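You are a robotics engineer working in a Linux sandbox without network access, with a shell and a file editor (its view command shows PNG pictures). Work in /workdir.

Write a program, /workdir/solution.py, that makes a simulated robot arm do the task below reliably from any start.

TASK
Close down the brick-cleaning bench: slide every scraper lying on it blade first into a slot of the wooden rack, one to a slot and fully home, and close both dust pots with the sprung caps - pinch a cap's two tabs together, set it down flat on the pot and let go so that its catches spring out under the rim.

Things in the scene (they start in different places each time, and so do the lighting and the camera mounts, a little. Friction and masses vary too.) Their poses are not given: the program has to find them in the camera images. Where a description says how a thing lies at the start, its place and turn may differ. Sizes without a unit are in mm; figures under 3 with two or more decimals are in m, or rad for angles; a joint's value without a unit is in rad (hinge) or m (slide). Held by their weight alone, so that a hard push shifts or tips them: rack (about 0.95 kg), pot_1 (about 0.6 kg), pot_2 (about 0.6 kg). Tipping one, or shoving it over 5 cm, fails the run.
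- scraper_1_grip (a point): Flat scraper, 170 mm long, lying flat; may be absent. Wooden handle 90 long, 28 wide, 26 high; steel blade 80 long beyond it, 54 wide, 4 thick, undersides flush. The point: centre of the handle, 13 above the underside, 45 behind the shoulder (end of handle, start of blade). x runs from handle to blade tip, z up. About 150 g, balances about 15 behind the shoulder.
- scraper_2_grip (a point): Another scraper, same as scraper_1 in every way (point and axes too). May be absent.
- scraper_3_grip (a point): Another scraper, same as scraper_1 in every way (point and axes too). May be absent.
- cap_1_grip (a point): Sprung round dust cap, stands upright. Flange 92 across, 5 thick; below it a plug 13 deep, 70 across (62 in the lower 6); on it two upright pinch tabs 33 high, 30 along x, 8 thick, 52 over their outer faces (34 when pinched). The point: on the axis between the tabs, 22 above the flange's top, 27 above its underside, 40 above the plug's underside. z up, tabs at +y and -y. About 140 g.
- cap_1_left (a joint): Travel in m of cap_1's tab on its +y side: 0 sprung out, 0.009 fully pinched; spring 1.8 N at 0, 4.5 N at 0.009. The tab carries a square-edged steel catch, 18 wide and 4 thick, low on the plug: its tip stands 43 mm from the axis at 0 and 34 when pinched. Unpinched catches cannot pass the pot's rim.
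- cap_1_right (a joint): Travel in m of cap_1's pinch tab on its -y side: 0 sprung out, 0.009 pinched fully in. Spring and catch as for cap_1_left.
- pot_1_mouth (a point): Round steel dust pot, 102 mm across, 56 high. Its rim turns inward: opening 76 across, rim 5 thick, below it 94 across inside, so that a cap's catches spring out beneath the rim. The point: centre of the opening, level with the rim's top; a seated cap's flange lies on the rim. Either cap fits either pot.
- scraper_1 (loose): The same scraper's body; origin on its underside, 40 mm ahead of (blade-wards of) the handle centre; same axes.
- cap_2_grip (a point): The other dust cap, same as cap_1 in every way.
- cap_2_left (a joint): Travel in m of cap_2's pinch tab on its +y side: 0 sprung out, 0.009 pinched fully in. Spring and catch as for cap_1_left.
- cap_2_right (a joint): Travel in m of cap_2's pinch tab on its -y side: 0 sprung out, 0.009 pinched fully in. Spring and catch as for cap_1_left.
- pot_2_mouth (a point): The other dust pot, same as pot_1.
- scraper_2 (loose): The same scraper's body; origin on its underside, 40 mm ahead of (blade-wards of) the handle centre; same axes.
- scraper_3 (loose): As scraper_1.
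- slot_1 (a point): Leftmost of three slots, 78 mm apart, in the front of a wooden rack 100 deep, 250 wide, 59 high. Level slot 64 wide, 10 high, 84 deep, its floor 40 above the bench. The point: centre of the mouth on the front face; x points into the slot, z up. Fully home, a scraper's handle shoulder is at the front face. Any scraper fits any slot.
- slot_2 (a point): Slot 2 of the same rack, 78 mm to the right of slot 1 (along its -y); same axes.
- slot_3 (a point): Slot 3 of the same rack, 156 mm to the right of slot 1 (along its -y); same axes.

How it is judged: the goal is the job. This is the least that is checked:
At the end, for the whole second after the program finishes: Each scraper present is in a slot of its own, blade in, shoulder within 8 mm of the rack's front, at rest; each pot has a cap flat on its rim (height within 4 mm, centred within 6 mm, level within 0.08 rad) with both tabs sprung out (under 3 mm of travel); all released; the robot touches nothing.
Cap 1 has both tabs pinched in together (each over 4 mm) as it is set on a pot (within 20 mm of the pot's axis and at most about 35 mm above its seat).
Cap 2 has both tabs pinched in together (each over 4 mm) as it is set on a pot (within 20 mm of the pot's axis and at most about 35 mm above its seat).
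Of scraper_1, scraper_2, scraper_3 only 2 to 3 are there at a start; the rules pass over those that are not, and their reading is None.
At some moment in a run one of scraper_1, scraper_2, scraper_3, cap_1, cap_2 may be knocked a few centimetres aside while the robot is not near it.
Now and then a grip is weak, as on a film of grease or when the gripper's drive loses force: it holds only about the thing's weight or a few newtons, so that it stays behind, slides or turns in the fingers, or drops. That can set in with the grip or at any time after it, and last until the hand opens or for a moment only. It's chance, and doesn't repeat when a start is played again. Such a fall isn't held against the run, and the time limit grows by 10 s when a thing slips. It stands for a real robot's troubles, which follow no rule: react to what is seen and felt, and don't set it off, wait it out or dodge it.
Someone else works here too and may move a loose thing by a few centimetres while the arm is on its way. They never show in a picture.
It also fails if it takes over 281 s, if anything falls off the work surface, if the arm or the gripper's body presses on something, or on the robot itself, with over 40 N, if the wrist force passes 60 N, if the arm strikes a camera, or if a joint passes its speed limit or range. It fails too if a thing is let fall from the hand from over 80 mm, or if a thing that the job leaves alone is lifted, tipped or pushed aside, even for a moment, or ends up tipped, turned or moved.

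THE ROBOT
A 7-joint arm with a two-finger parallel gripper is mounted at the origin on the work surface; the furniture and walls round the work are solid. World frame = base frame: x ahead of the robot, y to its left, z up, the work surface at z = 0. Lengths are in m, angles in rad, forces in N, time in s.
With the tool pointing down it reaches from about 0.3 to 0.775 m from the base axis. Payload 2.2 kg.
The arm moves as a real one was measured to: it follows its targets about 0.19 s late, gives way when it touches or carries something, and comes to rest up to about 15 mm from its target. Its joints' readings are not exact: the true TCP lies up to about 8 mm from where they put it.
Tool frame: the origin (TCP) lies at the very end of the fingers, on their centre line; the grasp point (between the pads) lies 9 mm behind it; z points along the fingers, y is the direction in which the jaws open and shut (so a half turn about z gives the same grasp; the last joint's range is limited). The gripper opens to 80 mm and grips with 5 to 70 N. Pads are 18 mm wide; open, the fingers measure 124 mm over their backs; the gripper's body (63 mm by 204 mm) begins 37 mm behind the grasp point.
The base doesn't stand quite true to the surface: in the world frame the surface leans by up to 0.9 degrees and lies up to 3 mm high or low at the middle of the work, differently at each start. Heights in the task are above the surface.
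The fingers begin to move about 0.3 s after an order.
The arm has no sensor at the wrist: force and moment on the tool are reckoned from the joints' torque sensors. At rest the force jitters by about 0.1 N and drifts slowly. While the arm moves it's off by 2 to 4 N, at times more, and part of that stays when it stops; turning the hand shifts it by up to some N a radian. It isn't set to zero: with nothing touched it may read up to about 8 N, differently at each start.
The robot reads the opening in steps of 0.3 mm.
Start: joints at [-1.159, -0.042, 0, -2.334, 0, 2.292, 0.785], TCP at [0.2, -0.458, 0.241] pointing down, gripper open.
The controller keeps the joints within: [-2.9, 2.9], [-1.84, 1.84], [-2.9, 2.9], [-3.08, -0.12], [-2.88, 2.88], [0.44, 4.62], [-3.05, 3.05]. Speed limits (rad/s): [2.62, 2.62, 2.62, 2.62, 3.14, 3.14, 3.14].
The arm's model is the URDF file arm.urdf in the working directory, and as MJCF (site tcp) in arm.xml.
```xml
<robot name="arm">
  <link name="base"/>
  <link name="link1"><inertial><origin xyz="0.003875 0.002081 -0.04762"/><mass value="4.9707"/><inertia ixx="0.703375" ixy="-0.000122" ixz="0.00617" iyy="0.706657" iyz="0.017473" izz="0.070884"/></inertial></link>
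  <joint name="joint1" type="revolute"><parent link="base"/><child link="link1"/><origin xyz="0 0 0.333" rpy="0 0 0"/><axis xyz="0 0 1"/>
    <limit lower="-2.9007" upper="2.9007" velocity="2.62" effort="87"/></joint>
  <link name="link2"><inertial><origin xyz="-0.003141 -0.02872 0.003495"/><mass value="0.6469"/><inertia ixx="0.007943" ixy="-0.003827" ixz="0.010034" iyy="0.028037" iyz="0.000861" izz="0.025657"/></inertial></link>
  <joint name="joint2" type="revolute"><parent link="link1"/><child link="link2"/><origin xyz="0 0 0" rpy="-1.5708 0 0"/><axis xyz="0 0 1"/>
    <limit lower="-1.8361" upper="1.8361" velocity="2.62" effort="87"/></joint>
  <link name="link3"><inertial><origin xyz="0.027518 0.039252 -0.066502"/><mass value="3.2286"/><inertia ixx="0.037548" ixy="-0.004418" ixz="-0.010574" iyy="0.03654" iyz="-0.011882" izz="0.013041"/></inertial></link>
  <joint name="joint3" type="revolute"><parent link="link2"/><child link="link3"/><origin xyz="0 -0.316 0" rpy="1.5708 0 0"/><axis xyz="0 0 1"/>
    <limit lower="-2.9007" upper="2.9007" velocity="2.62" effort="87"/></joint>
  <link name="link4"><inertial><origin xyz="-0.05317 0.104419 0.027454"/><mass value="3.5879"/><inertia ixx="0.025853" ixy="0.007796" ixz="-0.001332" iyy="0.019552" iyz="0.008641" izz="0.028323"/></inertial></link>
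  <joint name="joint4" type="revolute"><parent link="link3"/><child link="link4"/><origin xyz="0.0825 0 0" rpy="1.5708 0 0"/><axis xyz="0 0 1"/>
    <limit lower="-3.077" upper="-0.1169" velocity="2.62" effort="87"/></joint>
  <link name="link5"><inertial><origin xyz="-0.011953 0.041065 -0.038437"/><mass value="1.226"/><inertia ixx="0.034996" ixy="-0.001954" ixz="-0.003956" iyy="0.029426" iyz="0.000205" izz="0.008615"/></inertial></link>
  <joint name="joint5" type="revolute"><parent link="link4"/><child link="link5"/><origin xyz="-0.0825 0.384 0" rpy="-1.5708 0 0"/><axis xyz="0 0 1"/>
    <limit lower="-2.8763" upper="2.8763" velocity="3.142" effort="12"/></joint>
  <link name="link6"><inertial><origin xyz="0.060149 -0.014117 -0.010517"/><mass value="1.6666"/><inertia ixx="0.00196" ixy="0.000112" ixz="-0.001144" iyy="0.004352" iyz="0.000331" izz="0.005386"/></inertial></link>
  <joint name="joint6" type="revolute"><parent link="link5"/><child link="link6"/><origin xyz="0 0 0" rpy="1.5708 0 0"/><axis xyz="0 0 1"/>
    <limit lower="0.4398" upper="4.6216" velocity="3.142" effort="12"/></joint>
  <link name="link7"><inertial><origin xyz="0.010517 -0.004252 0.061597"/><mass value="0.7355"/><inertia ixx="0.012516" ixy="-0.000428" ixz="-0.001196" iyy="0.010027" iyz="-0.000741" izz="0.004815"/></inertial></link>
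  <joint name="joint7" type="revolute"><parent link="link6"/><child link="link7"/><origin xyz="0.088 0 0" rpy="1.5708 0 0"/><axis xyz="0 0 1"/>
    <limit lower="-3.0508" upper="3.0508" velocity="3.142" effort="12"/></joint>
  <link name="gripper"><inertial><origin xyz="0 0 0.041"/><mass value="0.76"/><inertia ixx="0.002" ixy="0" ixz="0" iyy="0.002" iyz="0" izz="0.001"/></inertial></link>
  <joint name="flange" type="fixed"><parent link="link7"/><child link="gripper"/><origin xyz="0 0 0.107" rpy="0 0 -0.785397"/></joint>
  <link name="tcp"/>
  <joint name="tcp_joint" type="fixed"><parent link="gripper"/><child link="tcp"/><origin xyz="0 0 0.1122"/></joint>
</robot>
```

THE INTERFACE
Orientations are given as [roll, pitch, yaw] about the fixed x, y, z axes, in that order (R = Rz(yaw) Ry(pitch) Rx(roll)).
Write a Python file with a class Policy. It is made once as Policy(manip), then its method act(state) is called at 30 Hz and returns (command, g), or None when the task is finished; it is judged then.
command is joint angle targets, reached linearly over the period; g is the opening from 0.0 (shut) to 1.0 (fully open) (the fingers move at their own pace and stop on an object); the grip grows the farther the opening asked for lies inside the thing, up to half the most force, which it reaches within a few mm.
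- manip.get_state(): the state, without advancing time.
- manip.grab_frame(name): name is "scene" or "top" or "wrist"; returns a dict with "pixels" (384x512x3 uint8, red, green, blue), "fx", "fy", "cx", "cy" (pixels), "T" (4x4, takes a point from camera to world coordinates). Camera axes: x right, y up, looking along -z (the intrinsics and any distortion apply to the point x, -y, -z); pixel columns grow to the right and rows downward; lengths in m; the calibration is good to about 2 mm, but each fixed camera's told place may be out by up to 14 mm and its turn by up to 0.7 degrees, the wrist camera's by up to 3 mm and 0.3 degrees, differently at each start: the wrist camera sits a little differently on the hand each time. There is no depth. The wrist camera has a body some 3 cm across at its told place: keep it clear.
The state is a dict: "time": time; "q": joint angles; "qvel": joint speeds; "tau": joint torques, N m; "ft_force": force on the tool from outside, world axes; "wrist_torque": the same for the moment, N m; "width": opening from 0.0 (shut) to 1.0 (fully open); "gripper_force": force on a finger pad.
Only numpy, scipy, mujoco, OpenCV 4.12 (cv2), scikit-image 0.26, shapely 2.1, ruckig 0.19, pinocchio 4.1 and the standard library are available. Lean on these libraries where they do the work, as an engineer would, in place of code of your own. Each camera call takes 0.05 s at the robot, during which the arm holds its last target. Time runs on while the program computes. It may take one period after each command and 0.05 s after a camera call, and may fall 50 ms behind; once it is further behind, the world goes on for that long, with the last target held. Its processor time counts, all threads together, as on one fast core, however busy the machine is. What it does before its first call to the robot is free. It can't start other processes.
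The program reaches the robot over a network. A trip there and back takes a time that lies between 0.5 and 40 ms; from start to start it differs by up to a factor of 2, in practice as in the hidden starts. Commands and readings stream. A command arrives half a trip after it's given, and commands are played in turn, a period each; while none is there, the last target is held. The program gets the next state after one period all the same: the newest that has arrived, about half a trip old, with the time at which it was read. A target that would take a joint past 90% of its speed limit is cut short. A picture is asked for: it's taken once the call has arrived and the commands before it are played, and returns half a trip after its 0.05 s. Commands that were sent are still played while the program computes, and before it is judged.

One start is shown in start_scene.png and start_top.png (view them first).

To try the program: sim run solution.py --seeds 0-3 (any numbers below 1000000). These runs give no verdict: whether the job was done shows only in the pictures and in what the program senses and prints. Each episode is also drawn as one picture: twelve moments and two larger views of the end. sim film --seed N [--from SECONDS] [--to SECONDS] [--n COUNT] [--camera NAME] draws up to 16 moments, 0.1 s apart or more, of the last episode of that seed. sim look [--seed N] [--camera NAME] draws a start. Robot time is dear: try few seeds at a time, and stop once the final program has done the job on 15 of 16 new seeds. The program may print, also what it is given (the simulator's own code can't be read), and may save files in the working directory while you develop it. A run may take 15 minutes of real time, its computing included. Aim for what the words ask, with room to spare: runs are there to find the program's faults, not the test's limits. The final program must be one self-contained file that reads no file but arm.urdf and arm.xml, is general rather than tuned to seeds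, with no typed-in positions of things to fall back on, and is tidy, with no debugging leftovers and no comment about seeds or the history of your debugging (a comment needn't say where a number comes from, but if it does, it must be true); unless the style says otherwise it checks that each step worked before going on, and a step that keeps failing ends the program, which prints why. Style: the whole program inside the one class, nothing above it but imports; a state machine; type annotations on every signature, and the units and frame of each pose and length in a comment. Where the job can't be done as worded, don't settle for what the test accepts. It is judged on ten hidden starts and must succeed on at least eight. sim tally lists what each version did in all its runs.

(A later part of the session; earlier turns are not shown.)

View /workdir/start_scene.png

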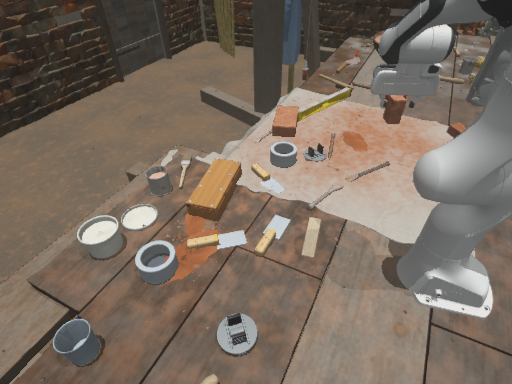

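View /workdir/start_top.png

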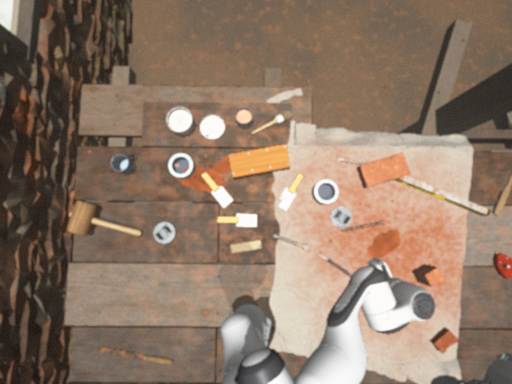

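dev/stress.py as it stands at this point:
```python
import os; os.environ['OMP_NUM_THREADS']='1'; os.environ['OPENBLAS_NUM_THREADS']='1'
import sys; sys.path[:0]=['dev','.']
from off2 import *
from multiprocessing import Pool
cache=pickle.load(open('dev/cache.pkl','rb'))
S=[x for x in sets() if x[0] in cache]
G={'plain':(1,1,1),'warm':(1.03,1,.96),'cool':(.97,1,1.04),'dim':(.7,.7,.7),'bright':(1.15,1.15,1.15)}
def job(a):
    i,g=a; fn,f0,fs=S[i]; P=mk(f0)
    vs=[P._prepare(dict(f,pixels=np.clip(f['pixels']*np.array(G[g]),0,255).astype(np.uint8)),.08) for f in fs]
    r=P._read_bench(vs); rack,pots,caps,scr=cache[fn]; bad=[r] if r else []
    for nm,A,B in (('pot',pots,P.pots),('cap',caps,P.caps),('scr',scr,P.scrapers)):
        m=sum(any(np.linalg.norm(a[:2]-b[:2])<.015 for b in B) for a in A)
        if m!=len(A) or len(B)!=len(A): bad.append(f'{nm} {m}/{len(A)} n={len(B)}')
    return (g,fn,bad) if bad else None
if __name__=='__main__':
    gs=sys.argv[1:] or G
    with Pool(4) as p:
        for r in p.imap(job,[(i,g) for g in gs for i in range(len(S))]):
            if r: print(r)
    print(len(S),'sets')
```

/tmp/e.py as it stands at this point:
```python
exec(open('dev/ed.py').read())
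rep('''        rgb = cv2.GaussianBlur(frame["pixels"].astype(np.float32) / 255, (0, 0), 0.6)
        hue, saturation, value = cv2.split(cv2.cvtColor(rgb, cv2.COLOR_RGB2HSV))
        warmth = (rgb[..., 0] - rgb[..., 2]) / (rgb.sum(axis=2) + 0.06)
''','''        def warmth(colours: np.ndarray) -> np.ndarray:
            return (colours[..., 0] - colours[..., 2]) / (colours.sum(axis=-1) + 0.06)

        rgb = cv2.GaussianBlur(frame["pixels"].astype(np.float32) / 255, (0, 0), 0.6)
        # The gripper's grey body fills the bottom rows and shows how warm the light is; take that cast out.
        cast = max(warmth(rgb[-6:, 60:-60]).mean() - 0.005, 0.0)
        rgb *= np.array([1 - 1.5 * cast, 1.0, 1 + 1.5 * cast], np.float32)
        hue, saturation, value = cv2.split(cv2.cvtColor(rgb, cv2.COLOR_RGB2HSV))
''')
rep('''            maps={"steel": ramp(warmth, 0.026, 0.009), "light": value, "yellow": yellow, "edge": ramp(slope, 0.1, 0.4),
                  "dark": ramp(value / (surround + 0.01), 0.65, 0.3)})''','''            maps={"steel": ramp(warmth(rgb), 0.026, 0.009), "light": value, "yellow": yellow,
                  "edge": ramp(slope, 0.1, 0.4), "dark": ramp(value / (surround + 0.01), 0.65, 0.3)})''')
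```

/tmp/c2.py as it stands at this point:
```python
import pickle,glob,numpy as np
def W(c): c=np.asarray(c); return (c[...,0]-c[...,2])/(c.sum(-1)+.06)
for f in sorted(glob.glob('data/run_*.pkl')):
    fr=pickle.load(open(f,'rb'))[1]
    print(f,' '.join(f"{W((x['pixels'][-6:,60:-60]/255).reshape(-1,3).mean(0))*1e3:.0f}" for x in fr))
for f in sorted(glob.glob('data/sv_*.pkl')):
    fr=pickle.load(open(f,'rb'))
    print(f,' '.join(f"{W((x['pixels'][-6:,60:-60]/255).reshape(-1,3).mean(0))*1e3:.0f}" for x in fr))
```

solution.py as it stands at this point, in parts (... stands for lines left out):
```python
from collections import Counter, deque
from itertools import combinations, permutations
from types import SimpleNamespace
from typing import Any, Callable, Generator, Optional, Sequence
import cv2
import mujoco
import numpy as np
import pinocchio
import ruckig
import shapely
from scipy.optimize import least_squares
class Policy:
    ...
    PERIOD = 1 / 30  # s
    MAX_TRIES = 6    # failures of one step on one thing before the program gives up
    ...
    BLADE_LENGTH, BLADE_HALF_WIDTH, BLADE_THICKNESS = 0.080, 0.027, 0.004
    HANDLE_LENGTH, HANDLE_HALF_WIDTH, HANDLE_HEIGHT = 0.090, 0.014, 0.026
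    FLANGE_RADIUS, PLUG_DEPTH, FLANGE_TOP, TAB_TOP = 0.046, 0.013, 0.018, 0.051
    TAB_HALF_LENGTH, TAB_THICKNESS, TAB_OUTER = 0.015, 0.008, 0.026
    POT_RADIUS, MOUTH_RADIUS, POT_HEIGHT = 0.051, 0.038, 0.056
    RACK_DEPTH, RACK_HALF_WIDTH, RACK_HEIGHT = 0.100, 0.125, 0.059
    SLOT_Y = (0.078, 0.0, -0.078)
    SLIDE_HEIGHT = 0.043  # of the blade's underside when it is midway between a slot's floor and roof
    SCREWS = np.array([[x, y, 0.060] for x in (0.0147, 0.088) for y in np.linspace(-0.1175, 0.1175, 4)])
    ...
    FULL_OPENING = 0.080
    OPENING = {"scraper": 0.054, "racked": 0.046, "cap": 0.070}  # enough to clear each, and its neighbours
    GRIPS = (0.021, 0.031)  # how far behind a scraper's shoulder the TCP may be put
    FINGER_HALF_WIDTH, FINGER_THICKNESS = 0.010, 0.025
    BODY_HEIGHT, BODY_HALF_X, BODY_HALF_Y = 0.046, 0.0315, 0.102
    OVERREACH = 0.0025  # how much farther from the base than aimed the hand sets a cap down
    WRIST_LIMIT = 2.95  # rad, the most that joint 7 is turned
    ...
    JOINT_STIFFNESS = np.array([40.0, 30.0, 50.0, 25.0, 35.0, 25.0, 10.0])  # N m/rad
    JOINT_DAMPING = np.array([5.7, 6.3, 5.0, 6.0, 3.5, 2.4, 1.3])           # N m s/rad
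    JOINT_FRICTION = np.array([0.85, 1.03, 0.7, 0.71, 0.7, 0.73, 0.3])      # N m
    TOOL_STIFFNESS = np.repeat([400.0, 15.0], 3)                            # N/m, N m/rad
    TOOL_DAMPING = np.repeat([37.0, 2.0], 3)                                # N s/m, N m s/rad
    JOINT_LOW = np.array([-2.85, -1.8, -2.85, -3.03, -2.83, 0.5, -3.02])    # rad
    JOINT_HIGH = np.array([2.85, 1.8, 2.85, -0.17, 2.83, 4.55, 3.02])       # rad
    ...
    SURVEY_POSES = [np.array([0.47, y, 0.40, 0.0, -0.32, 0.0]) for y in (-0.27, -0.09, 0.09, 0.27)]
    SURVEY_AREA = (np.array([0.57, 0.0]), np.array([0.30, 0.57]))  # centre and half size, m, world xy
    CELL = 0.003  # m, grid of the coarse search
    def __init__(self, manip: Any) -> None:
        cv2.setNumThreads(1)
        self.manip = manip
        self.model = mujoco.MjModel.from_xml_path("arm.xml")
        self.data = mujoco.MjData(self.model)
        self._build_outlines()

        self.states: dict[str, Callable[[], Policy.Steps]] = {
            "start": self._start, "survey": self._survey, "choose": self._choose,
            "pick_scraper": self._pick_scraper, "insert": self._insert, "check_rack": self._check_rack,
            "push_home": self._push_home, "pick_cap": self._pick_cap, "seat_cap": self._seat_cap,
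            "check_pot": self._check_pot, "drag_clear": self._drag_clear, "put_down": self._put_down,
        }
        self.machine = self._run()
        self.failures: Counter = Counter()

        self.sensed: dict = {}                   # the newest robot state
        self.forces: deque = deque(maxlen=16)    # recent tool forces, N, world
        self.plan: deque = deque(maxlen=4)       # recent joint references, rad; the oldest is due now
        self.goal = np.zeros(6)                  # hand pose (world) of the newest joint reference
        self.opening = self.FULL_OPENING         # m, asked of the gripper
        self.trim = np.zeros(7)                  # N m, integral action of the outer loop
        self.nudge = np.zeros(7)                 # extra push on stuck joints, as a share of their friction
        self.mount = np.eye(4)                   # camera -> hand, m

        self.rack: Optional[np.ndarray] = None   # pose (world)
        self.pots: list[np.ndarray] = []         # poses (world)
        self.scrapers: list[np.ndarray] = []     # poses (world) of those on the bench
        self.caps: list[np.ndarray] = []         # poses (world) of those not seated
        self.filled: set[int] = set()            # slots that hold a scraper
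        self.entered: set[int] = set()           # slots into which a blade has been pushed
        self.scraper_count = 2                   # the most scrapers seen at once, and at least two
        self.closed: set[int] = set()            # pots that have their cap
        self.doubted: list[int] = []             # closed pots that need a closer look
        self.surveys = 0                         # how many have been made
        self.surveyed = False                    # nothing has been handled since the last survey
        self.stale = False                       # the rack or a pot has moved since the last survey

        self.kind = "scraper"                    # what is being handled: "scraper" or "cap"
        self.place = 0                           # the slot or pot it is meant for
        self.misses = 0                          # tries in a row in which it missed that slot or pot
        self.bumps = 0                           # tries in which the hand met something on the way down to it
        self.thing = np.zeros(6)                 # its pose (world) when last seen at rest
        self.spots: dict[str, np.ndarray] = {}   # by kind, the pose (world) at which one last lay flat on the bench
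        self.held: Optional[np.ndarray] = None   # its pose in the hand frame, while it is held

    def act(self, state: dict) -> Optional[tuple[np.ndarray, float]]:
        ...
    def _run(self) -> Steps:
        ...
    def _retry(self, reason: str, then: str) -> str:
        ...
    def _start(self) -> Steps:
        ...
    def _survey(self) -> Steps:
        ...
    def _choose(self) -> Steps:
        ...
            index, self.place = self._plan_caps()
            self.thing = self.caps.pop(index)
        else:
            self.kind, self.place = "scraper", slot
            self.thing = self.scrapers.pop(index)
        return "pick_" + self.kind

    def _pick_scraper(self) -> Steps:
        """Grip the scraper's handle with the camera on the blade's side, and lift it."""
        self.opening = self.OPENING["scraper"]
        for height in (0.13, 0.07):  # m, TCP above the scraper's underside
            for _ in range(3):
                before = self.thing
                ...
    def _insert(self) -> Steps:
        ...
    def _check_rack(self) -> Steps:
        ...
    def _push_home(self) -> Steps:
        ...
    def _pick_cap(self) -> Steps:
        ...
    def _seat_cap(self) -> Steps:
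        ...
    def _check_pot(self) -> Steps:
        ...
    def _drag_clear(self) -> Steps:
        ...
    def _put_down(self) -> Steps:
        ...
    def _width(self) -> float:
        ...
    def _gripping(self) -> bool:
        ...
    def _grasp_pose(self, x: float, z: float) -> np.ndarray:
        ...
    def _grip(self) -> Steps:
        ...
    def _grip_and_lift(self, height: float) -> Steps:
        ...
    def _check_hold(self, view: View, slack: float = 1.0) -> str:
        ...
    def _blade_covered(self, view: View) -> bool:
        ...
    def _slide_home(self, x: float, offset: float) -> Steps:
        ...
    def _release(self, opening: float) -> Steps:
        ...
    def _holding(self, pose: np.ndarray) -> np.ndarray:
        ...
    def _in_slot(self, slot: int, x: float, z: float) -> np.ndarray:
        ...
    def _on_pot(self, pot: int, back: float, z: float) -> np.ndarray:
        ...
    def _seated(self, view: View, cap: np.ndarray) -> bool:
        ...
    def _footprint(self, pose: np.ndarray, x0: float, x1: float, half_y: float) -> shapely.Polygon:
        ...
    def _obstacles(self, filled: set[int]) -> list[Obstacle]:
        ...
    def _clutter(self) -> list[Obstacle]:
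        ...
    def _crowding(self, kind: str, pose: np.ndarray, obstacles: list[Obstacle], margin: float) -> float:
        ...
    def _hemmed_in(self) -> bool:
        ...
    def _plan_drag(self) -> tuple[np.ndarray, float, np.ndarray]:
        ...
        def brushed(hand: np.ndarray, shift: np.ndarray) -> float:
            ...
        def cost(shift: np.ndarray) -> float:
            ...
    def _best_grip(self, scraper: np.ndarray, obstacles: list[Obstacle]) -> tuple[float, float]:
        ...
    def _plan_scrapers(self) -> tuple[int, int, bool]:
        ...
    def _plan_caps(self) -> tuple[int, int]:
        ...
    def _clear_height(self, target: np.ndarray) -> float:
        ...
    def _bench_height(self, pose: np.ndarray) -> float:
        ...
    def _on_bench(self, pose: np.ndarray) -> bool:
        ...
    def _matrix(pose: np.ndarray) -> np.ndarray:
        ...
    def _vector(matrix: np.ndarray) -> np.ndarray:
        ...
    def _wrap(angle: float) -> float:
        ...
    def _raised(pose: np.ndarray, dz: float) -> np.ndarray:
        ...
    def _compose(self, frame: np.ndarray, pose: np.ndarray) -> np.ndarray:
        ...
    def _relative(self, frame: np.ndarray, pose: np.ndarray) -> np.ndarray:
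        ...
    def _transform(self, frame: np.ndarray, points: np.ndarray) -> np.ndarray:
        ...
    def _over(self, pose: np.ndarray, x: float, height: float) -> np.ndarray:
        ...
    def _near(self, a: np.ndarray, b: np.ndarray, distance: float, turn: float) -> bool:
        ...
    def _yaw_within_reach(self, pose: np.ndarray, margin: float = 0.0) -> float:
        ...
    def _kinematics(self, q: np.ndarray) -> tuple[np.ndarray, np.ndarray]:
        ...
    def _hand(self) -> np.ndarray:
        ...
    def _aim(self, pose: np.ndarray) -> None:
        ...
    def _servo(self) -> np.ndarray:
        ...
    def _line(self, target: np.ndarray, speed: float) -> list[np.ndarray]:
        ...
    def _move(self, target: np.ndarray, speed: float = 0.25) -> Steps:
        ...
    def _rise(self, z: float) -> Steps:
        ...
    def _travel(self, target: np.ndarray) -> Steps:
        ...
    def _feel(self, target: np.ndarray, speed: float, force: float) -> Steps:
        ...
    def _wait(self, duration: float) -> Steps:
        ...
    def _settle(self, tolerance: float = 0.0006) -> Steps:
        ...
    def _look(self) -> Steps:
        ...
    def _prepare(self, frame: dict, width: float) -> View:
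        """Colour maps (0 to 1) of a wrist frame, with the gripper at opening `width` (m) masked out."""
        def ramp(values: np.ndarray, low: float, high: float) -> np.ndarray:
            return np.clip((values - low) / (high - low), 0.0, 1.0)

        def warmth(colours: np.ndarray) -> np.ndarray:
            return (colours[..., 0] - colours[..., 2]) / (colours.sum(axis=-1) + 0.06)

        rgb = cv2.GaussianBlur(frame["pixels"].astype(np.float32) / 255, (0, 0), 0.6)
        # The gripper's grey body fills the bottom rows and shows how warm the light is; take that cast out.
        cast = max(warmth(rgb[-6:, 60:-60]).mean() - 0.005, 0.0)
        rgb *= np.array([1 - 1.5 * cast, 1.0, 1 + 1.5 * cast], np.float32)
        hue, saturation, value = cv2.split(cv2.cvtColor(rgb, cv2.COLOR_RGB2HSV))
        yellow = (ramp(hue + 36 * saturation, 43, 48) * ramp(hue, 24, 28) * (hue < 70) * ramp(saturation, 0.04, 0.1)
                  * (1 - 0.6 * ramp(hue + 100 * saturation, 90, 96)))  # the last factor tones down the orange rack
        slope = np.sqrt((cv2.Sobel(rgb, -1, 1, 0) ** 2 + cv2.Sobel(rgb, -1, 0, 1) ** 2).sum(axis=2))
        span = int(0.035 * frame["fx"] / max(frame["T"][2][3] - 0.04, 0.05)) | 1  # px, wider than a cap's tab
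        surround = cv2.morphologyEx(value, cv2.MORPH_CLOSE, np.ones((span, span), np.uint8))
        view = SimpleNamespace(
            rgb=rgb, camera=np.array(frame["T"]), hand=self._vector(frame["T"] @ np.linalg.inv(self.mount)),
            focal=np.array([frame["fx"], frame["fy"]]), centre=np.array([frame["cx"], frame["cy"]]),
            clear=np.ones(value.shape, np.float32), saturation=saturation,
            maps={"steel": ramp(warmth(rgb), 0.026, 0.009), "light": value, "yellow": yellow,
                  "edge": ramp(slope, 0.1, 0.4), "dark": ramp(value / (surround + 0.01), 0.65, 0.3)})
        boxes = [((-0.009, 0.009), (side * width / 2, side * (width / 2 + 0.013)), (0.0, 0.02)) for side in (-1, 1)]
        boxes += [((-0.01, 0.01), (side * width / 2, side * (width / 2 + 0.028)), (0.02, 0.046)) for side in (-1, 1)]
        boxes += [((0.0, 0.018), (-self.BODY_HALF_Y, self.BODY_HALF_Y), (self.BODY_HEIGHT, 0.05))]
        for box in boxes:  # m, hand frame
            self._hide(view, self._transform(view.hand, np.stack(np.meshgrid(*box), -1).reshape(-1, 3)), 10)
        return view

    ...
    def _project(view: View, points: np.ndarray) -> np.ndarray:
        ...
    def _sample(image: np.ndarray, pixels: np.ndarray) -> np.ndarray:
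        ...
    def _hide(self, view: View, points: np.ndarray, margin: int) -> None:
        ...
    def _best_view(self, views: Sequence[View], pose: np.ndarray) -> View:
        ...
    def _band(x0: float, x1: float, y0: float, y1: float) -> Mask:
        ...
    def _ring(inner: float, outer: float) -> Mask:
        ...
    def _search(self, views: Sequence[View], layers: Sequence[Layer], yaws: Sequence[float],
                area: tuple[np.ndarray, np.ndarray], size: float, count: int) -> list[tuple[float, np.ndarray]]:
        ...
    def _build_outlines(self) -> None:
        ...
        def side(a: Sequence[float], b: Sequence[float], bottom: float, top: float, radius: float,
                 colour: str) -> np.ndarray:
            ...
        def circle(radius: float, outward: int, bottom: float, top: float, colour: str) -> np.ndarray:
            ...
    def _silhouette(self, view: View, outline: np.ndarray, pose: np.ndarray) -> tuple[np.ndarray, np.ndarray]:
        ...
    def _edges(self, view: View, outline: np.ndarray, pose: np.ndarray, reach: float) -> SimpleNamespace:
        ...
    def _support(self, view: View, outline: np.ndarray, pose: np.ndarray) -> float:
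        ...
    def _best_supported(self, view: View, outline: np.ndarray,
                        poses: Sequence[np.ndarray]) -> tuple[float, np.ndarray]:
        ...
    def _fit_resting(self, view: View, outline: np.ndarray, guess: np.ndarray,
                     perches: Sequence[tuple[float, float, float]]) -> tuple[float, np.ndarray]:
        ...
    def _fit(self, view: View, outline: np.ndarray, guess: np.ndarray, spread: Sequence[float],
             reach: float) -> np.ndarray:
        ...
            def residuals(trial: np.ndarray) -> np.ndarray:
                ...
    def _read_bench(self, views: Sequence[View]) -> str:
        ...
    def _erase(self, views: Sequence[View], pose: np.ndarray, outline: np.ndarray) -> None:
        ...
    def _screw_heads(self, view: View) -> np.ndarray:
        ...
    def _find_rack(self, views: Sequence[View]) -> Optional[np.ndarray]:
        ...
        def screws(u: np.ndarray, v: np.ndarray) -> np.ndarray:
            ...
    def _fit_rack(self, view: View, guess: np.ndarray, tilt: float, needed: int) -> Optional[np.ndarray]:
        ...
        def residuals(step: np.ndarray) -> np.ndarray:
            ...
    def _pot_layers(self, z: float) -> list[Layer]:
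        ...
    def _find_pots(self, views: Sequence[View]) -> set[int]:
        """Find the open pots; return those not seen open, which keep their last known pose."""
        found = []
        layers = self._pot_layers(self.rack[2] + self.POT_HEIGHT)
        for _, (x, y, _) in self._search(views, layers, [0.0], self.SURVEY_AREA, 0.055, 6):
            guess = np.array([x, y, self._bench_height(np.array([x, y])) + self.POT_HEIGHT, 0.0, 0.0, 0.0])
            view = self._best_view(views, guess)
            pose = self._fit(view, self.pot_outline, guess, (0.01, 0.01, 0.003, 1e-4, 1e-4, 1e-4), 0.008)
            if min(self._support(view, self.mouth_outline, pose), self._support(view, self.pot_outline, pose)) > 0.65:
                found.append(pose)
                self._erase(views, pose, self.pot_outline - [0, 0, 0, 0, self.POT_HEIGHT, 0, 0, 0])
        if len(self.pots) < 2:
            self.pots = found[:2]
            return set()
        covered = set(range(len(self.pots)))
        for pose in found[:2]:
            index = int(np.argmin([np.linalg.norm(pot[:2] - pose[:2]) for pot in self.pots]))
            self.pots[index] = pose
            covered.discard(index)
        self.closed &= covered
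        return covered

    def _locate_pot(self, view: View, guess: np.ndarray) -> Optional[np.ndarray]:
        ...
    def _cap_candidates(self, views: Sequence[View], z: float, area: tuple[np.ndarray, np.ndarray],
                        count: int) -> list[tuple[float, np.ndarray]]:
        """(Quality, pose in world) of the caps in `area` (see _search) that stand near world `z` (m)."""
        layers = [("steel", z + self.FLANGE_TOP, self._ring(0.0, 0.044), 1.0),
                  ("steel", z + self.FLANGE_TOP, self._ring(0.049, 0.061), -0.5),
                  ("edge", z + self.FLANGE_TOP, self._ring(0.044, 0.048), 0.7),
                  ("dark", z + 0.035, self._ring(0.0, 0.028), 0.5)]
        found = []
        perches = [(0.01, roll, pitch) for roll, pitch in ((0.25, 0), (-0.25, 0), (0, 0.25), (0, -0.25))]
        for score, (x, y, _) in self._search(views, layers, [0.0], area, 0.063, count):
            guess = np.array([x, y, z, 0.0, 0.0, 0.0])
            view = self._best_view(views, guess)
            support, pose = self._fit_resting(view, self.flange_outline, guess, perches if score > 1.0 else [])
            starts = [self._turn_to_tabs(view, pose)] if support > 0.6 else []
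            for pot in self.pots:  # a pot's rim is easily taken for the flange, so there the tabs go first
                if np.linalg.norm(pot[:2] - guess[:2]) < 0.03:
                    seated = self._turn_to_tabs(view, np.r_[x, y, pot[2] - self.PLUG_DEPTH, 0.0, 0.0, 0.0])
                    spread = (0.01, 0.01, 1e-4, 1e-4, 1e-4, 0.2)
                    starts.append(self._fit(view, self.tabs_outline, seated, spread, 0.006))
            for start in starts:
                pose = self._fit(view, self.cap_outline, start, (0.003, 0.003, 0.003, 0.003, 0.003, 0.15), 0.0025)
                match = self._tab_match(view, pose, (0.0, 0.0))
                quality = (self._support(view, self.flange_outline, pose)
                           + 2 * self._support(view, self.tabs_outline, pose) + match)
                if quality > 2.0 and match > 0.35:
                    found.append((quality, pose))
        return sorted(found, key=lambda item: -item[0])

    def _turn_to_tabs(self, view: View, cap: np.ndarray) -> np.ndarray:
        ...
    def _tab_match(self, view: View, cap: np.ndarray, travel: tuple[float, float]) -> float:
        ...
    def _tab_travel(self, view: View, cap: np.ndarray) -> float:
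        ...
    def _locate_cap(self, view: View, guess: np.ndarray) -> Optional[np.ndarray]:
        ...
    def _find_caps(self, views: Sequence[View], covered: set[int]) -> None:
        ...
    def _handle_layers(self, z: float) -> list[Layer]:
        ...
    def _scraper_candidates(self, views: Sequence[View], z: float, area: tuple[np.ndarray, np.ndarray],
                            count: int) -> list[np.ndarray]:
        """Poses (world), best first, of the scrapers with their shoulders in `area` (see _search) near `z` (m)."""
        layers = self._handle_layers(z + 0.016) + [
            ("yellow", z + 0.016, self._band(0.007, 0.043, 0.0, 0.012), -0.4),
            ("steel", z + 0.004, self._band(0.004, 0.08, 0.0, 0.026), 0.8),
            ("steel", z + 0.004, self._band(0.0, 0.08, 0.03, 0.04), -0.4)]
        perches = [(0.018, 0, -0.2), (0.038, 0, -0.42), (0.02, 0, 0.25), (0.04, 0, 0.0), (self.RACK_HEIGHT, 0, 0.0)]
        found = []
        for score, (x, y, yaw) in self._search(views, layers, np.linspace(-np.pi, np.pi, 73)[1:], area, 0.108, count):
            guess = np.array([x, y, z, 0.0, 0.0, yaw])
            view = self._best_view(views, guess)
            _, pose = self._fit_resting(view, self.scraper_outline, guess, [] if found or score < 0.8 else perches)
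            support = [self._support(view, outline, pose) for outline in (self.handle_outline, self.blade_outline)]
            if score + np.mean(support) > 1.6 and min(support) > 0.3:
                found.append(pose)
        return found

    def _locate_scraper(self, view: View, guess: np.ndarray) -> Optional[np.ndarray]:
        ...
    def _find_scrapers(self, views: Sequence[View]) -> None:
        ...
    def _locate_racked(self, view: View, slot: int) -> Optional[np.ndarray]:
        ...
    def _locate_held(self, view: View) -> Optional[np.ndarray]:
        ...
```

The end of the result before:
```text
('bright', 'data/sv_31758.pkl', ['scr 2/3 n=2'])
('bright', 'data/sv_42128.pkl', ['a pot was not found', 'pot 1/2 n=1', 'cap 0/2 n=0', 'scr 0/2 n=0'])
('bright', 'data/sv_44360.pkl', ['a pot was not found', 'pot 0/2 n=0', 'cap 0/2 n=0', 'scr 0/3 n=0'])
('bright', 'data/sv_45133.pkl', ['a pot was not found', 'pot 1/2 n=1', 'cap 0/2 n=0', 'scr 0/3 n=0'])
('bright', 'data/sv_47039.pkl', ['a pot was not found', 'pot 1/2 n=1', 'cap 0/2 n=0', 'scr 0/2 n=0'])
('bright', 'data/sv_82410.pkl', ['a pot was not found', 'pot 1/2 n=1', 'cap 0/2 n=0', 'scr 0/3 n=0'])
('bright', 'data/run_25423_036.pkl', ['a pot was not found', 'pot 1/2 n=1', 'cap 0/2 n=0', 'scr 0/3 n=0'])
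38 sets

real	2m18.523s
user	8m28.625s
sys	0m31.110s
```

```bash
cd /workdir && cat > /tmp/c3.py <<'EOF'
import sys; sys.path[:0]=['dev','.']
from stress import *
ims=[]
for fn,f0,fs in S:
    rack,pots,caps,scr=cache[fn]; out=[]
    for g in ('plain','bright'):
        P=mk(f0); vs=[P._prepare(dict(f,pixels=np.clip(f['pixels']*np.array(G[g]),0,255).astype(np.uint8)),.08) for f in fs]
        P.rack=rack; r=[]
        c=P._search(vs,P._pot_layers(rack[2]+.056),[0.],P.SURVEY_AREA,.055,6); fal=0
        for k,(sc,(x,y,_)) in enumerate(c):
            guess=np.array([x,y,P._bench_height(np.array([x,y]))+.056,0,0,0]); v=P._best_view(vs,guess)
            pose=P._fit(v,P.pot_outline,guess,(0.01, 0.01, 0.003, 1e-4, 1e-4, 1e-4), 0.008)
            m,rm=P._support(v,P.mouth_outline,pose),P._support(v,P.rim_outline,pose)
            if any(np.linalg.norm(p[:2]-pose[:2])<.015 for p in pots):
                r.append(f'#{k} s{sc:.2f} m{m:.2f} r{rm:.2f}')
                if min(m,(m+rm)/2)<.72:
                    u=P._project(v,pose[None,:3])[0].astype(int); im=np.pad(draw(P,v,[]),((60,60),(60,60),(0,0)))[u[1]:u[1]+120,u[0]:u[0]+120]; ims.append(cv2.resize(im,None,fx=2,fy=2))
            elif m+rm>fal: fal=m+rm; ff=f'F s{sc:.2f} m{m:.2f} r{rm:.2f}'
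        out.append(' '.join(r)+' '+ff)
    print(fn[5:16],' || '.join(out))
mont(ims[:18],6,'/tmp/p.png')
EOF
python /tmp/c3.py
```

View /tmp/p.png

```text
sv_01675.pk #0 s0.89 m1.00 r1.00 #1 s0.89 m1.00 r0.94 F s0.33 m0.22 r0.30 || #0 s0.90 m1.00 r0.96 #1 s0.87 m1.00 r1.00 F s0.42 m0.24 r0.09
sv_03277.pk #0 s0.92 m1.00 r1.00 #1 s0.68 m1.00 r1.00 F s0.36 m0.38 r0.19 || #0 s0.91 m1.00 r1.00 #1 s0.64 m0.98 r1.00 F s0.37 m0.39 r0.17
sv_18008.pk #0 s1.06 m1.00 r1.00 #1 s1.00 m1.00 r1.00 F s0.39 m0.40 r0.20 || #0 s1.07 m1.00 r1.00 #1 s0.97 m1.00 r0.77 F s0.41 m0.39 r0.19
sv_21671.pk #0 s0.94 m1.00 r1.00 #1 s0.89 m1.00 r0.94 F s0.36 m0.21 r0.28 || #0 s0.93 m1.00 r1.00 #1 s0.83 m0.82 r0.68 F s0.37 m0.27 r0.29
sv_29040.pk #0 s0.99 m0.97 r0.96 #1 s0.95 m1.00 r0.94 F s0.43 m0.32 r0.22 || #0 s0.95 m1.00 r0.93 #1 s0.94 m0.72 r0.83 F s0.44 m0.33 r0.21
sv_31758.pk #0 s0.88 m1.00 r0.98 #1 s0.82 m1.00 r0.98 F s0.38 m0.30 r0.24 || #0 s0.92 m1.00 r0.98 #1 s0.82 m1.00 r0.82 F s0.36 m0.36 r0.10
sv_32231.pk #0 s1.13 m1.00 r1.00 #1 s0.98 m0.98 r0.99 F s0.47 m0.63 r0.13 || #0 s1.11 m1.00 r1.00 #1 s0.94 m0.74 r0.73 F s0.49 m0.64 r0.13
sv_32334.pk #0 s1.07 m1.00 r1.00 #1 s0.80 m1.00 r1.00 F s0.40 m0.21 r0.23 || #0 s1.08 m1.00 r1.00 #1 s0.74 m0.90 r0.89 F s0.33 m0.16 r0.24
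sv_35745.pk #0 s1.05 m1.00 r1.00 #1 s0.96 m1.00 r1.00 F s0.45 m0.41 r0.14 || #0 s1.07 m1.00 r1.00 #1 s0.95 m1.00 r1.00 F s0.49 m0.37 r0.16
sv_42128.pk #0 s0.98 m1.00 r1.00 #1 s0.80 m0.79 r0.80 F s0.35 m0.33 r0.27 || #0 s0.95 m1.00 r1.00 #1 s0.75 m0.64 r0.67 F s0.36 m0.34 r0.27
sv_44360.pk #0 s1.03 m0.77 r1.00 #1 s0.94 m0.96 r0.97 F s0.44 m0.34 r0.19 || #0 s1.00 m0.66 r0.82 #1 s0.93 m0.64 r0.61 F s0.36 m0.38 r0.18
sv_45133.pk #0 s0.97 m1.00 r1.00 #1 s0.78 m0.83 r0.94 F s0.40 m0.43 r0.23 || #0 s0.98 m1.00 r1.00 #1 s0.74 m0.62 r0.87 F s0.42 m0.39 r0.24
sv_45558.pk #0 s0.94 m1.00 r1.00 #1 s0.78 m1.00 r1.00 F s0.41 m0.31 r0.23 || #0 s0.96 m1.00 r1.00 #1 s0.76 m1.00 r0.81 F s0.42 m0.37 r0.22
sv_46078.pk #0 s1.03 m1.00 r1.00 #1 s0.98 m1.00 r1.00 F s0.34 m0.38 r0.18 || #0 s1.03 m1.00 r1.00 #1 s0.96 m1.00 r0.79 F s0.39 m0.40 r0.20
sv_47039.pk #0 s1.04 m0.72 r0.71 #1 s0.98 m1.00 r1.00 F s0.29 m0.04 r1.00 || #0 s0.99 m0.64 r0.61 #1 s0.96 m1.00 r1.00 F s0.38 m0.28 r0.40
sv_62049.pk #0 s0.98 m1.00 r1.00 #1 s0.86 m0.83 r0.91 F s0.33 m0.28 r0.34 || #0 s0.95 m0.74 r0.98 #1 s0.88 m0.82 r0.49 F s0.48 m0.52 r0.02
sv_66594.pk #0 s0.92 m1.00 r1.00 #1 s0.73 m0.92 r0.99 F s0.43 m0.49 r0.08 || #0 s0.92 m1.00 r0.99 #1 s0.70 m0.96 r0.99 F s0.44 m0.57 r0.21
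sv_74068.pk #0 s1.04 m1.00 r0.89 #1 s0.98 m1.00 r1.00 F s0.32 m0.19 r0.37 || #0 s1.00 m0.72 r0.70 #1 s0.97 m1.00 r1.00 F s0.43 m0.26 r0.23
sv_82410.pk #0 s1.00 m1.00 r1.00 #1 s0.90 m0.91 r0.99 F s0.33 m0.21 r0.31 || #0 s0.96 m1.00 r1.00 #1 s0.84 m0.64 r0.76 F s0.33 m0.21 r0.32
sv_93011.pk #0 s0.95 m0.98 r1.00 #1 s0.84 m1.00 r1.00 F s0.40 m0.34 r0.21 || #0 s0.96 m0.98 r1.00 #1 s0.79 m1.00 r0.84 F s0.42 m0.36 r0.21
sv_94095.pk #0 s0.93 m1.00 r1.00 #1 s0.91 m1.00 r1.00 F s0.36 m0.31 r0.20 || #0 s0.97 m1.00 r1.00 #1 s0.90 m1.00 r0.98 F s0.37 m0.33 r0.21
run_25423_0 #0 s1.05 m1.00 r1.00 #1 s0.89 m0.77 r0.74 F s0.39 m0.39 r0.26 || #0 s1.01 m1.00 r1.00 #1 s0.85 m0.66 r0.58 F s0.40 m0.42 r0.28
run_25424_1 #0 s0.92 m1.00 r0.99 #1 s0.78 m0.93 r0.93 F s0.33 m0.38 r0.23 || #0 s0.90 m1.00 r1.00 #1 s0.74 m0.76 r0.66 F s0.39 m0.36 r0.27
run_25424_6 #0 s0.98 m1.00 r1.00 #1 s0.88 m1.00 r1.00 F s0.31 m0.19 r0.34 || #0 s1.00 m1.00 r1.00 #1 s0.87 m1.00 r1.00 F s0.38 m0.33 r0.09
run_25424_9 #0 s1.01 m1.00 r1.00 #1 s0.87 m1.00 r1.00 F s0.36 m0.54 r0.28 || #0 s0.97 m1.00 r1.00 #1 s0.81 m0.94 r0.67 F s0.38 m0.56 r0.28
run_26709_9 #0 s0.96 m1.00 r1.00 #1 s0.86 m0.99 r0.99 F s0.37 m0.24 r0.26 || #0 s0.94 m1.00 r1.00 #1 s0.81 m0.81 r0.67 F s0.37 m0.21 r0.29
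run_26709_9 #0 s1.02 m0.98 r0.80 #1 s0.95 m1.00 r1.00 F s0.33 m0.23 r0.40 || #0 s0.98 m0.77 r0.64 #1 s0.96 m1.00 r1.00 F s0.33 m0.19 r0.39
close_20898 #0 s0.87 m1.00 r1.00 #1 s0.84 m1.00 r1.00 F s0.35 m0.28 r0.22 || #0 s0.88 m1.00 r1.00 #1 s0.87 m1.00 r1.00 F s0.39 m0.28 r0.23
survey_2095 #0 s0.97 m1.00 r1.00 #1 s0.91 m1.00 r1.00 F s0.40 m0.34 r0.24 || #0 s1.00 m1.00 r1.00 #1 s0.86 m0.94 r0.80 F s0.42 m0.38 r0.23
survey_2095 #0 s1.04 m0.78 r0.78 #1 s1.02 m1.00 r1.00 F s0.38 m0.13 r0.38 || #0 s1.01 m1.00 r1.00 #1 s0.99 m0.67 r0.70 F s0.39 m0.16 r0.38
survey_2095 #0 s0.99 m1.00 r1.00 #1 s0.96 m1.00 r1.00 F s0.43 m0.34 r0.22 || #0 s0.99 m1.00 r1.00 #1 s0.94 m1.00 r0.87 F s0.46 m0.33 r0.23
survey_2095 #0 s0.99 m1.00 r0.98 #1 s0.96 m1.00 r1.00 F s0.37 m0.33 r0.31 || #0 s0.95 m0.76 r0.70 #1 s0.95 m1.00 r1.00 F s0.42 m0.40 r0.29
survey_2098 #0 s1.08 m1.00 r0.96 #1 s0.99 m1.00 r1.00 F s0.38 m0.38 r0.08 || #0 s1.03 m0.76 r0.69 #1 s0.97 m1.00 r1.00 F s0.36 m0.17 r0.37
survey_2098 #0 s1.00 m1.00 r0.99 #1 s0.97 m1.00 r1.00 F s0.36 m0.40 r0.37 || #0 s0.97 m1.00 r0.79 #1 s0.97 m1.00 r1.00 F s0.38 m0.41 r0.36
survey_2100 #0 s1.11 m1.00 r1.00 #1 s1.00 m0.79 r0.79 F s0.43 m0.16 r0.32 || #0 s1.07 m1.00 r0.99 #1 s0.96 m0.68 r0.64 F s0.48 m0.20 r0.32
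survey_2100 #0 s0.99 m1.00 r1.00 #1 s0.90 m0.91 r0.84 F s0.43 m0.34 r0.21 || #0 s0.97 m1.00 r1.00 #1 s0.85 m0.72 r0.63 F s0.45 m0.37 r0.21
survey_2100 #0 s0.94 m1.00 r1.00 #1 s0.89 m1.00 r1.00 F s0.40 m0.30 r0.22 || #0 s0.96 m1.00 r1.00 #1 s0.87 m1.00 r1.00 F s0.42 m0.29 r0.23
survey_2101 #0 s1.03 m1.00 r1.00 #1 s0.98 m1.00 r1.00 F s0.35 m0.42 r0.23 || #0 s1.05 m1.00 r1.00 #1 s0.96 m1.00 r0.94 F s0.37 m0.40 r0.09
```

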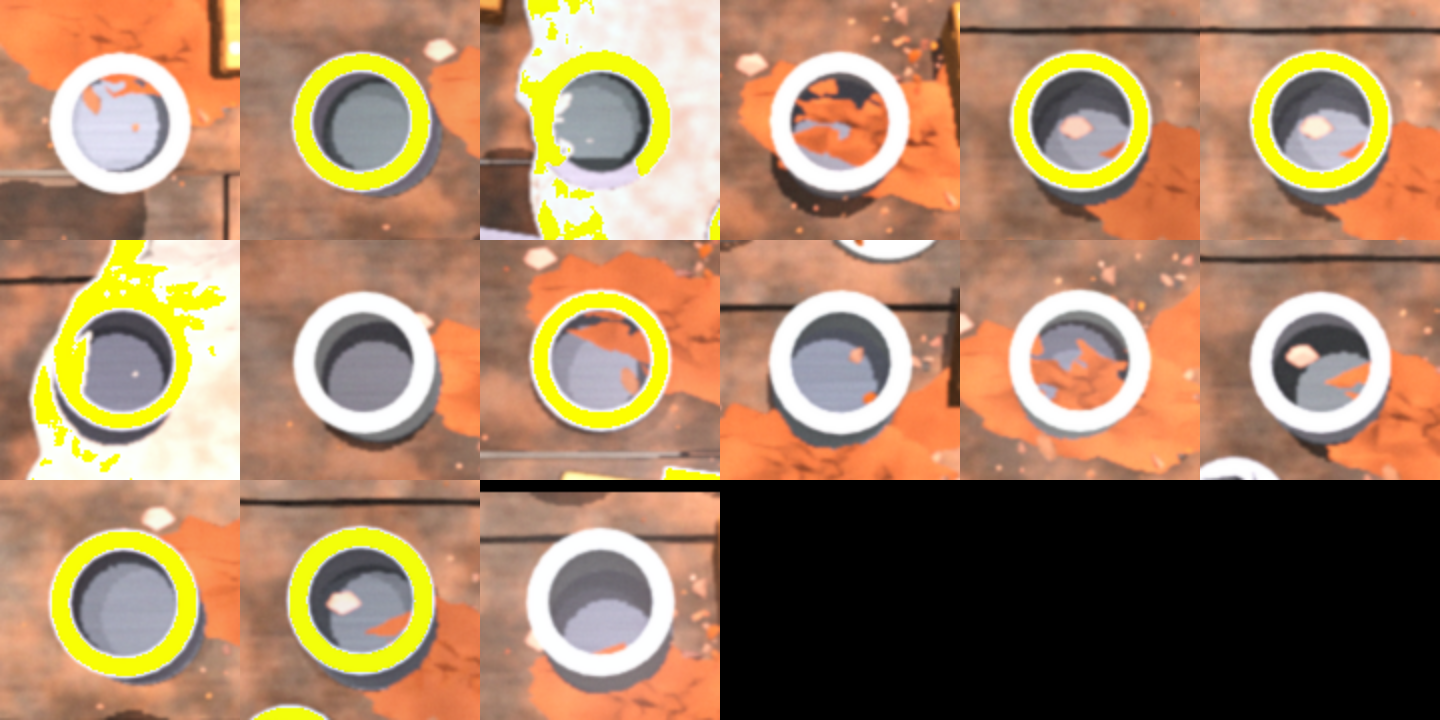

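```bash
cd /workdir && cat > /tmp/c4.py <<'EOF'
import sys; sys.path[:0]=['dev','.']
from stress import *
for f in sorted(glob.glob('data/run_2[56]*.pkl')):
    fr=pickle.load(open(f,'rb'))[1]; P=mk(fr[0]); fs=[x for x in fr if x['state']=='survey'][-4:]
    vs=[P._prepare(x,.08) for x in fs]; P.rack=fs[0]['rack']; r=[]
    for sc,(x,y,_) in P._search(vs,P._pot_layers(P.rack[2]+.056),[0.],P.SURVEY_AREA,.055,6):
        guess=np.array([x,y,P._bench_height(np.array([x,y]))+.056,0,0,0]); v=P._best_view(vs,guess)
        pose=P._fit(v,P.pot_outline,guess,(0.01, 0.01, 0.003, 1e-4, 1e-4, 1e-4), 0.008)
        if any(np.linalg.norm(p[:2]-pose[:2])<.02 for p in fs[0]['pots']): r.append(f's{sc:.2f} m{P._support(v,P.mouth_outline,pose):.2f} r{P._support(v,P.rim_outline,pose):.2f}')
    print('closed',r)
src=open('solution.py').read()
src=src.replace("            if score + np.mean(support) > 1.6","            LOG.append(('s',pose,score,support))\n            if score + np.mean(support) > 1.6").replace("                if quality > 2.0 and","                LOG.append(('c',pose,quality,match,score))\n                if quality > 2.0 and")
ns={'LOG':[]}; exec(src,ns)
def job(a):
    i,g=a; fn,f0,fs=S[i]; P=ns['Policy'](None); P.mount=mk(f0).mount; ns['LOG'].clear()
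    vs=[P._prepare(dict(f,pixels=np.clip(f['pixels']*np.array(G[g]),0,255).astype(np.uint8)),.08) for f in fs]; P._read_bench(vs)
    rack,pots,caps,scr=cache[fn]; o=[]
    for e in ns['LOG']:
        true=any(np.linalg.norm(p[:2]-e[1][:2])<.015 for p in (scr if e[0]=='s' else caps))
        o.append((e[0],true,round(e[2]+np.mean(e[3]),2) if e[0]=='s' else round(e[2],2),np.round(e[3],2).tolist(),fn[5:14]))
    return o
for g in ('plain','bright'):
    with Pool(4) as p: R=sum(p.map(job,[(i,g) for i in range(len(S))]),[])
    for k in 'sc':
        print(g,k,'true low',[e[2:] for e in sorted([e for e in R if e[0]==k and e[1]],key=lambda e:e[2])[:6]])
        print(g,k,'false high',[e[2:] for e in sorted([e for e in R if e[0]==k and not e[1]],key=lambda e:-e[2])[:6]])
EOF
python /tmp/c4.py
```

```text
closed ['s0.67 m0.14 r1.00', 's0.62 m0.18 r0.79']
closed ['s0.64 m0.10 r0.99', 's0.59 m0.10 r1.00']
closed ['s0.62 m0.11 r1.00', 's0.61 m0.19 r0.91']
closed ['s0.62 m0.11 r1.00', 's0.58 m0.10 r1.00']
closed ['s0.62 m0.12 r1.00', 's0.60 m0.12 r1.00']
closed ['s0.67 m0.09 r0.97', 's0.63 m0.16 r1.00']
plain s true low [(np.float64(1.92), [0.57, 0.67], 'survey_20'), (np.float64(2.02), [0.64, 0.56], 'run_25423'), (np.float64(2.02), [0.64, 0.56], 'run_25423'), (np.float64(2.03), [1.0, 0.48], 'sv_29040.'), (np.float64(2.03), [0.57, 0.74], 'sv_94095.'), (np.float64(2.03), [0.57, 0.74], 'sv_94095.')]
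plain s false high [(np.float64(1.59), [0.38, 0.81], 'survey_20'), (np.float64(1.54), [0.99, 0.29], 'sv_01675.'), (np.float64(1.5), [1.0, 0.12], 'sv_29040.'), (np.float64(1.46), [0.99, 0.2], 'sv_45133.'), (np.float64(1.46), [1.0, 0.14], 'survey_21'), (np.float64(1.45), [1.0, 0.09], 'sv_93011.')]
plain c true low [(3.24, 0.64, 'close_208'), (3.25, 0.7, 'survey_20'), (3.29, 0.81, 'survey_21'), (3.38, 0.8, 'sv_94095.'), (3.42, 0.67, 'run_25424'), (3.43, 0.8, 'survey_21')]
plain c false high [(0.93, 0.04, 'survey_20'), (0.82, 0.05, 'survey_21'), (0.8, 0.04, 'sv_47039.'), (0.78, 0.04, 'run_26709'), (0.76, 0.0, 'sv_03277.'), (0.76, 0.01, 'sv_82410.')]
bright s true low [(np.float64(1.19), [0.28, 0.58], 'sv_31758.'), (np.float64(1.19), [0.28, 0.58], 'sv_31758.'), (np.float64(1.22), [0.16, 0.35], 'sv_31758.'), (np.float64(1.78), [0.8, 0.93], 'survey_21'), (np.float64(1.78), [0.8, 0.93], 'survey_21'), (np.float64(1.83), [0.6, 0.71], 'sv_46078.')]
bright s false high [(np.float64(1.72), [0.98, 0.14], 'sv_29040.'), (np.float64(1.52), [1.0, 0.31], 'sv_01675.'), (np.float64(1.5), [1.0, 0.02], 'run_26709'), (np.float64(1.49), [1.0, 0.03], 'sv_62049.'), (np.float64(1.43), [0.9, 0.0], 'run_25424'), (np.float64(1.41), [1.0, 0.0], 'sv_66594.')]
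bright c true low [(3.25, 0.64, 'close_208'), (3.25, 0.7, 'survey_20'), (3.31, 0.81, 'survey_21'), (3.43, 0.72, 'sv_01675.'), (3.43, 0.8, 'survey_21'), (3.45, 0.79, 'survey_21')]
bright c false high [(0.93, 0.06, 'survey_21')]
```

```bash
cd /workdir && cat > /tmp/e.py <<'EOF'
exec(open('dev/ed.py').read())
rep('''        for _, (x, y, _) in self._search(views, layers, [0.0], self.SURVEY_AREA, 0.055, 6):''','''        for score, (x, y, _) in self._search(views, layers, [0.0], self.SURVEY_AREA, 0.055, 6):''')
rep('''            if min(self._support(view, self.mouth_outline, pose), self._support(view, self.pot_outline, pose)) > 0.65:
''','''            support = [self._support(view, outline, pose) for outline in (self.mouth_outline, self.rim_outline)]
            if score + min(support) > 1.1:
''')
rep('''        rgb *= np.array([1 - 1.5 * cast, 1.0, 1 + 1.5 * cast], np.float32)
''','''        rgb = np.minimum(rgb * np.array([1 - 1.5 * cast, 1.0, 1 + 1.5 * cast], np.float32), 1.0)
''')
EOF
python /tmp/e.py
cat > /tmp/c5.py <<'EOF'
import sys; sys.path[:0]=['dev','.']
from stress import *
src=open('solution.py').read()
src=src.replace("            if score + np.mean(support) > 1.6","            LOG.append((pose,score,support,view))\n            if score + np.mean(support) > 1.6")
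ns={'LOG':[]}; exec(src,ns); L=ns['LOG']; ims=[]
for fn,f0,fs in S:
    if 'survey_20' not in fn: continue
    P=ns['Policy'](None); P.mount=mk(f0).mount; L.clear(); vs=[P._prepare(f,.08) for f in fs]; P._read_bench(vs)
    for p,sc,su,v in L:
        if not any(np.linalg.norm(q[:2]-p[:2])<.015 for q in cache[fn][3]) and sc+np.mean(su)>1.4 and min(su)>.25: print(fn,sc,su); ims.append(draw(P,v,[(P.scraper_outline,p)]))
mont(ims,3,'/tmp/p.png')
vals=[]
for f in sorted(glob.glob('data/run_*.pkl')):
    fr=pickle.load(open(f,'rb'))[1]; P=ns['Policy'](None); P.mount=mk(fr[0]).mount
    for x in fr:
        if x['state']=='pick_scraper' and x['held'] is None:
            L.clear(); r=P._locate_scraper(P._prepare(x,x['st']['width']*.08),x['thing'])
            vals+=[round(float(sc+np.mean(su)),2) for p,sc,su,v in L if p is r] or [0]
print(sorted(vals))
EOF
python /tmp/c5.py; python dev/stress.py plain bright warm
```

View /tmp/p.png

```text
data/survey_20957344.pkl 0.9968026280403137 [0.37037037037037035, 0.8099173553719008]
data/survey_20957344.pkl 0.732616126537323 [0.6862745098039216, 0.65]
[2.07, 2.1, 2.28, 2.33, 2.39, 2.4, 2.41, 2.42, 2.5, 2.51, 2.56, 2.56, 2.56, 2.57, 2.57, 2.59, 2.59, 2.6, 2.6, 2.61, 2.61, 2.62, 2.63, 2.63, 2.63, 2.64, 2.65, 2.65, 2.65, 2.68, 2.68, 2.68, 2.69, 2.69, 2.7, 2.71, 2.71, 2.72, 2.72, 2.72, 2.73, 2.73]
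('bright', 'data/sv_31758.pkl', ['scr 2/3 n=2'])
38 sets
```

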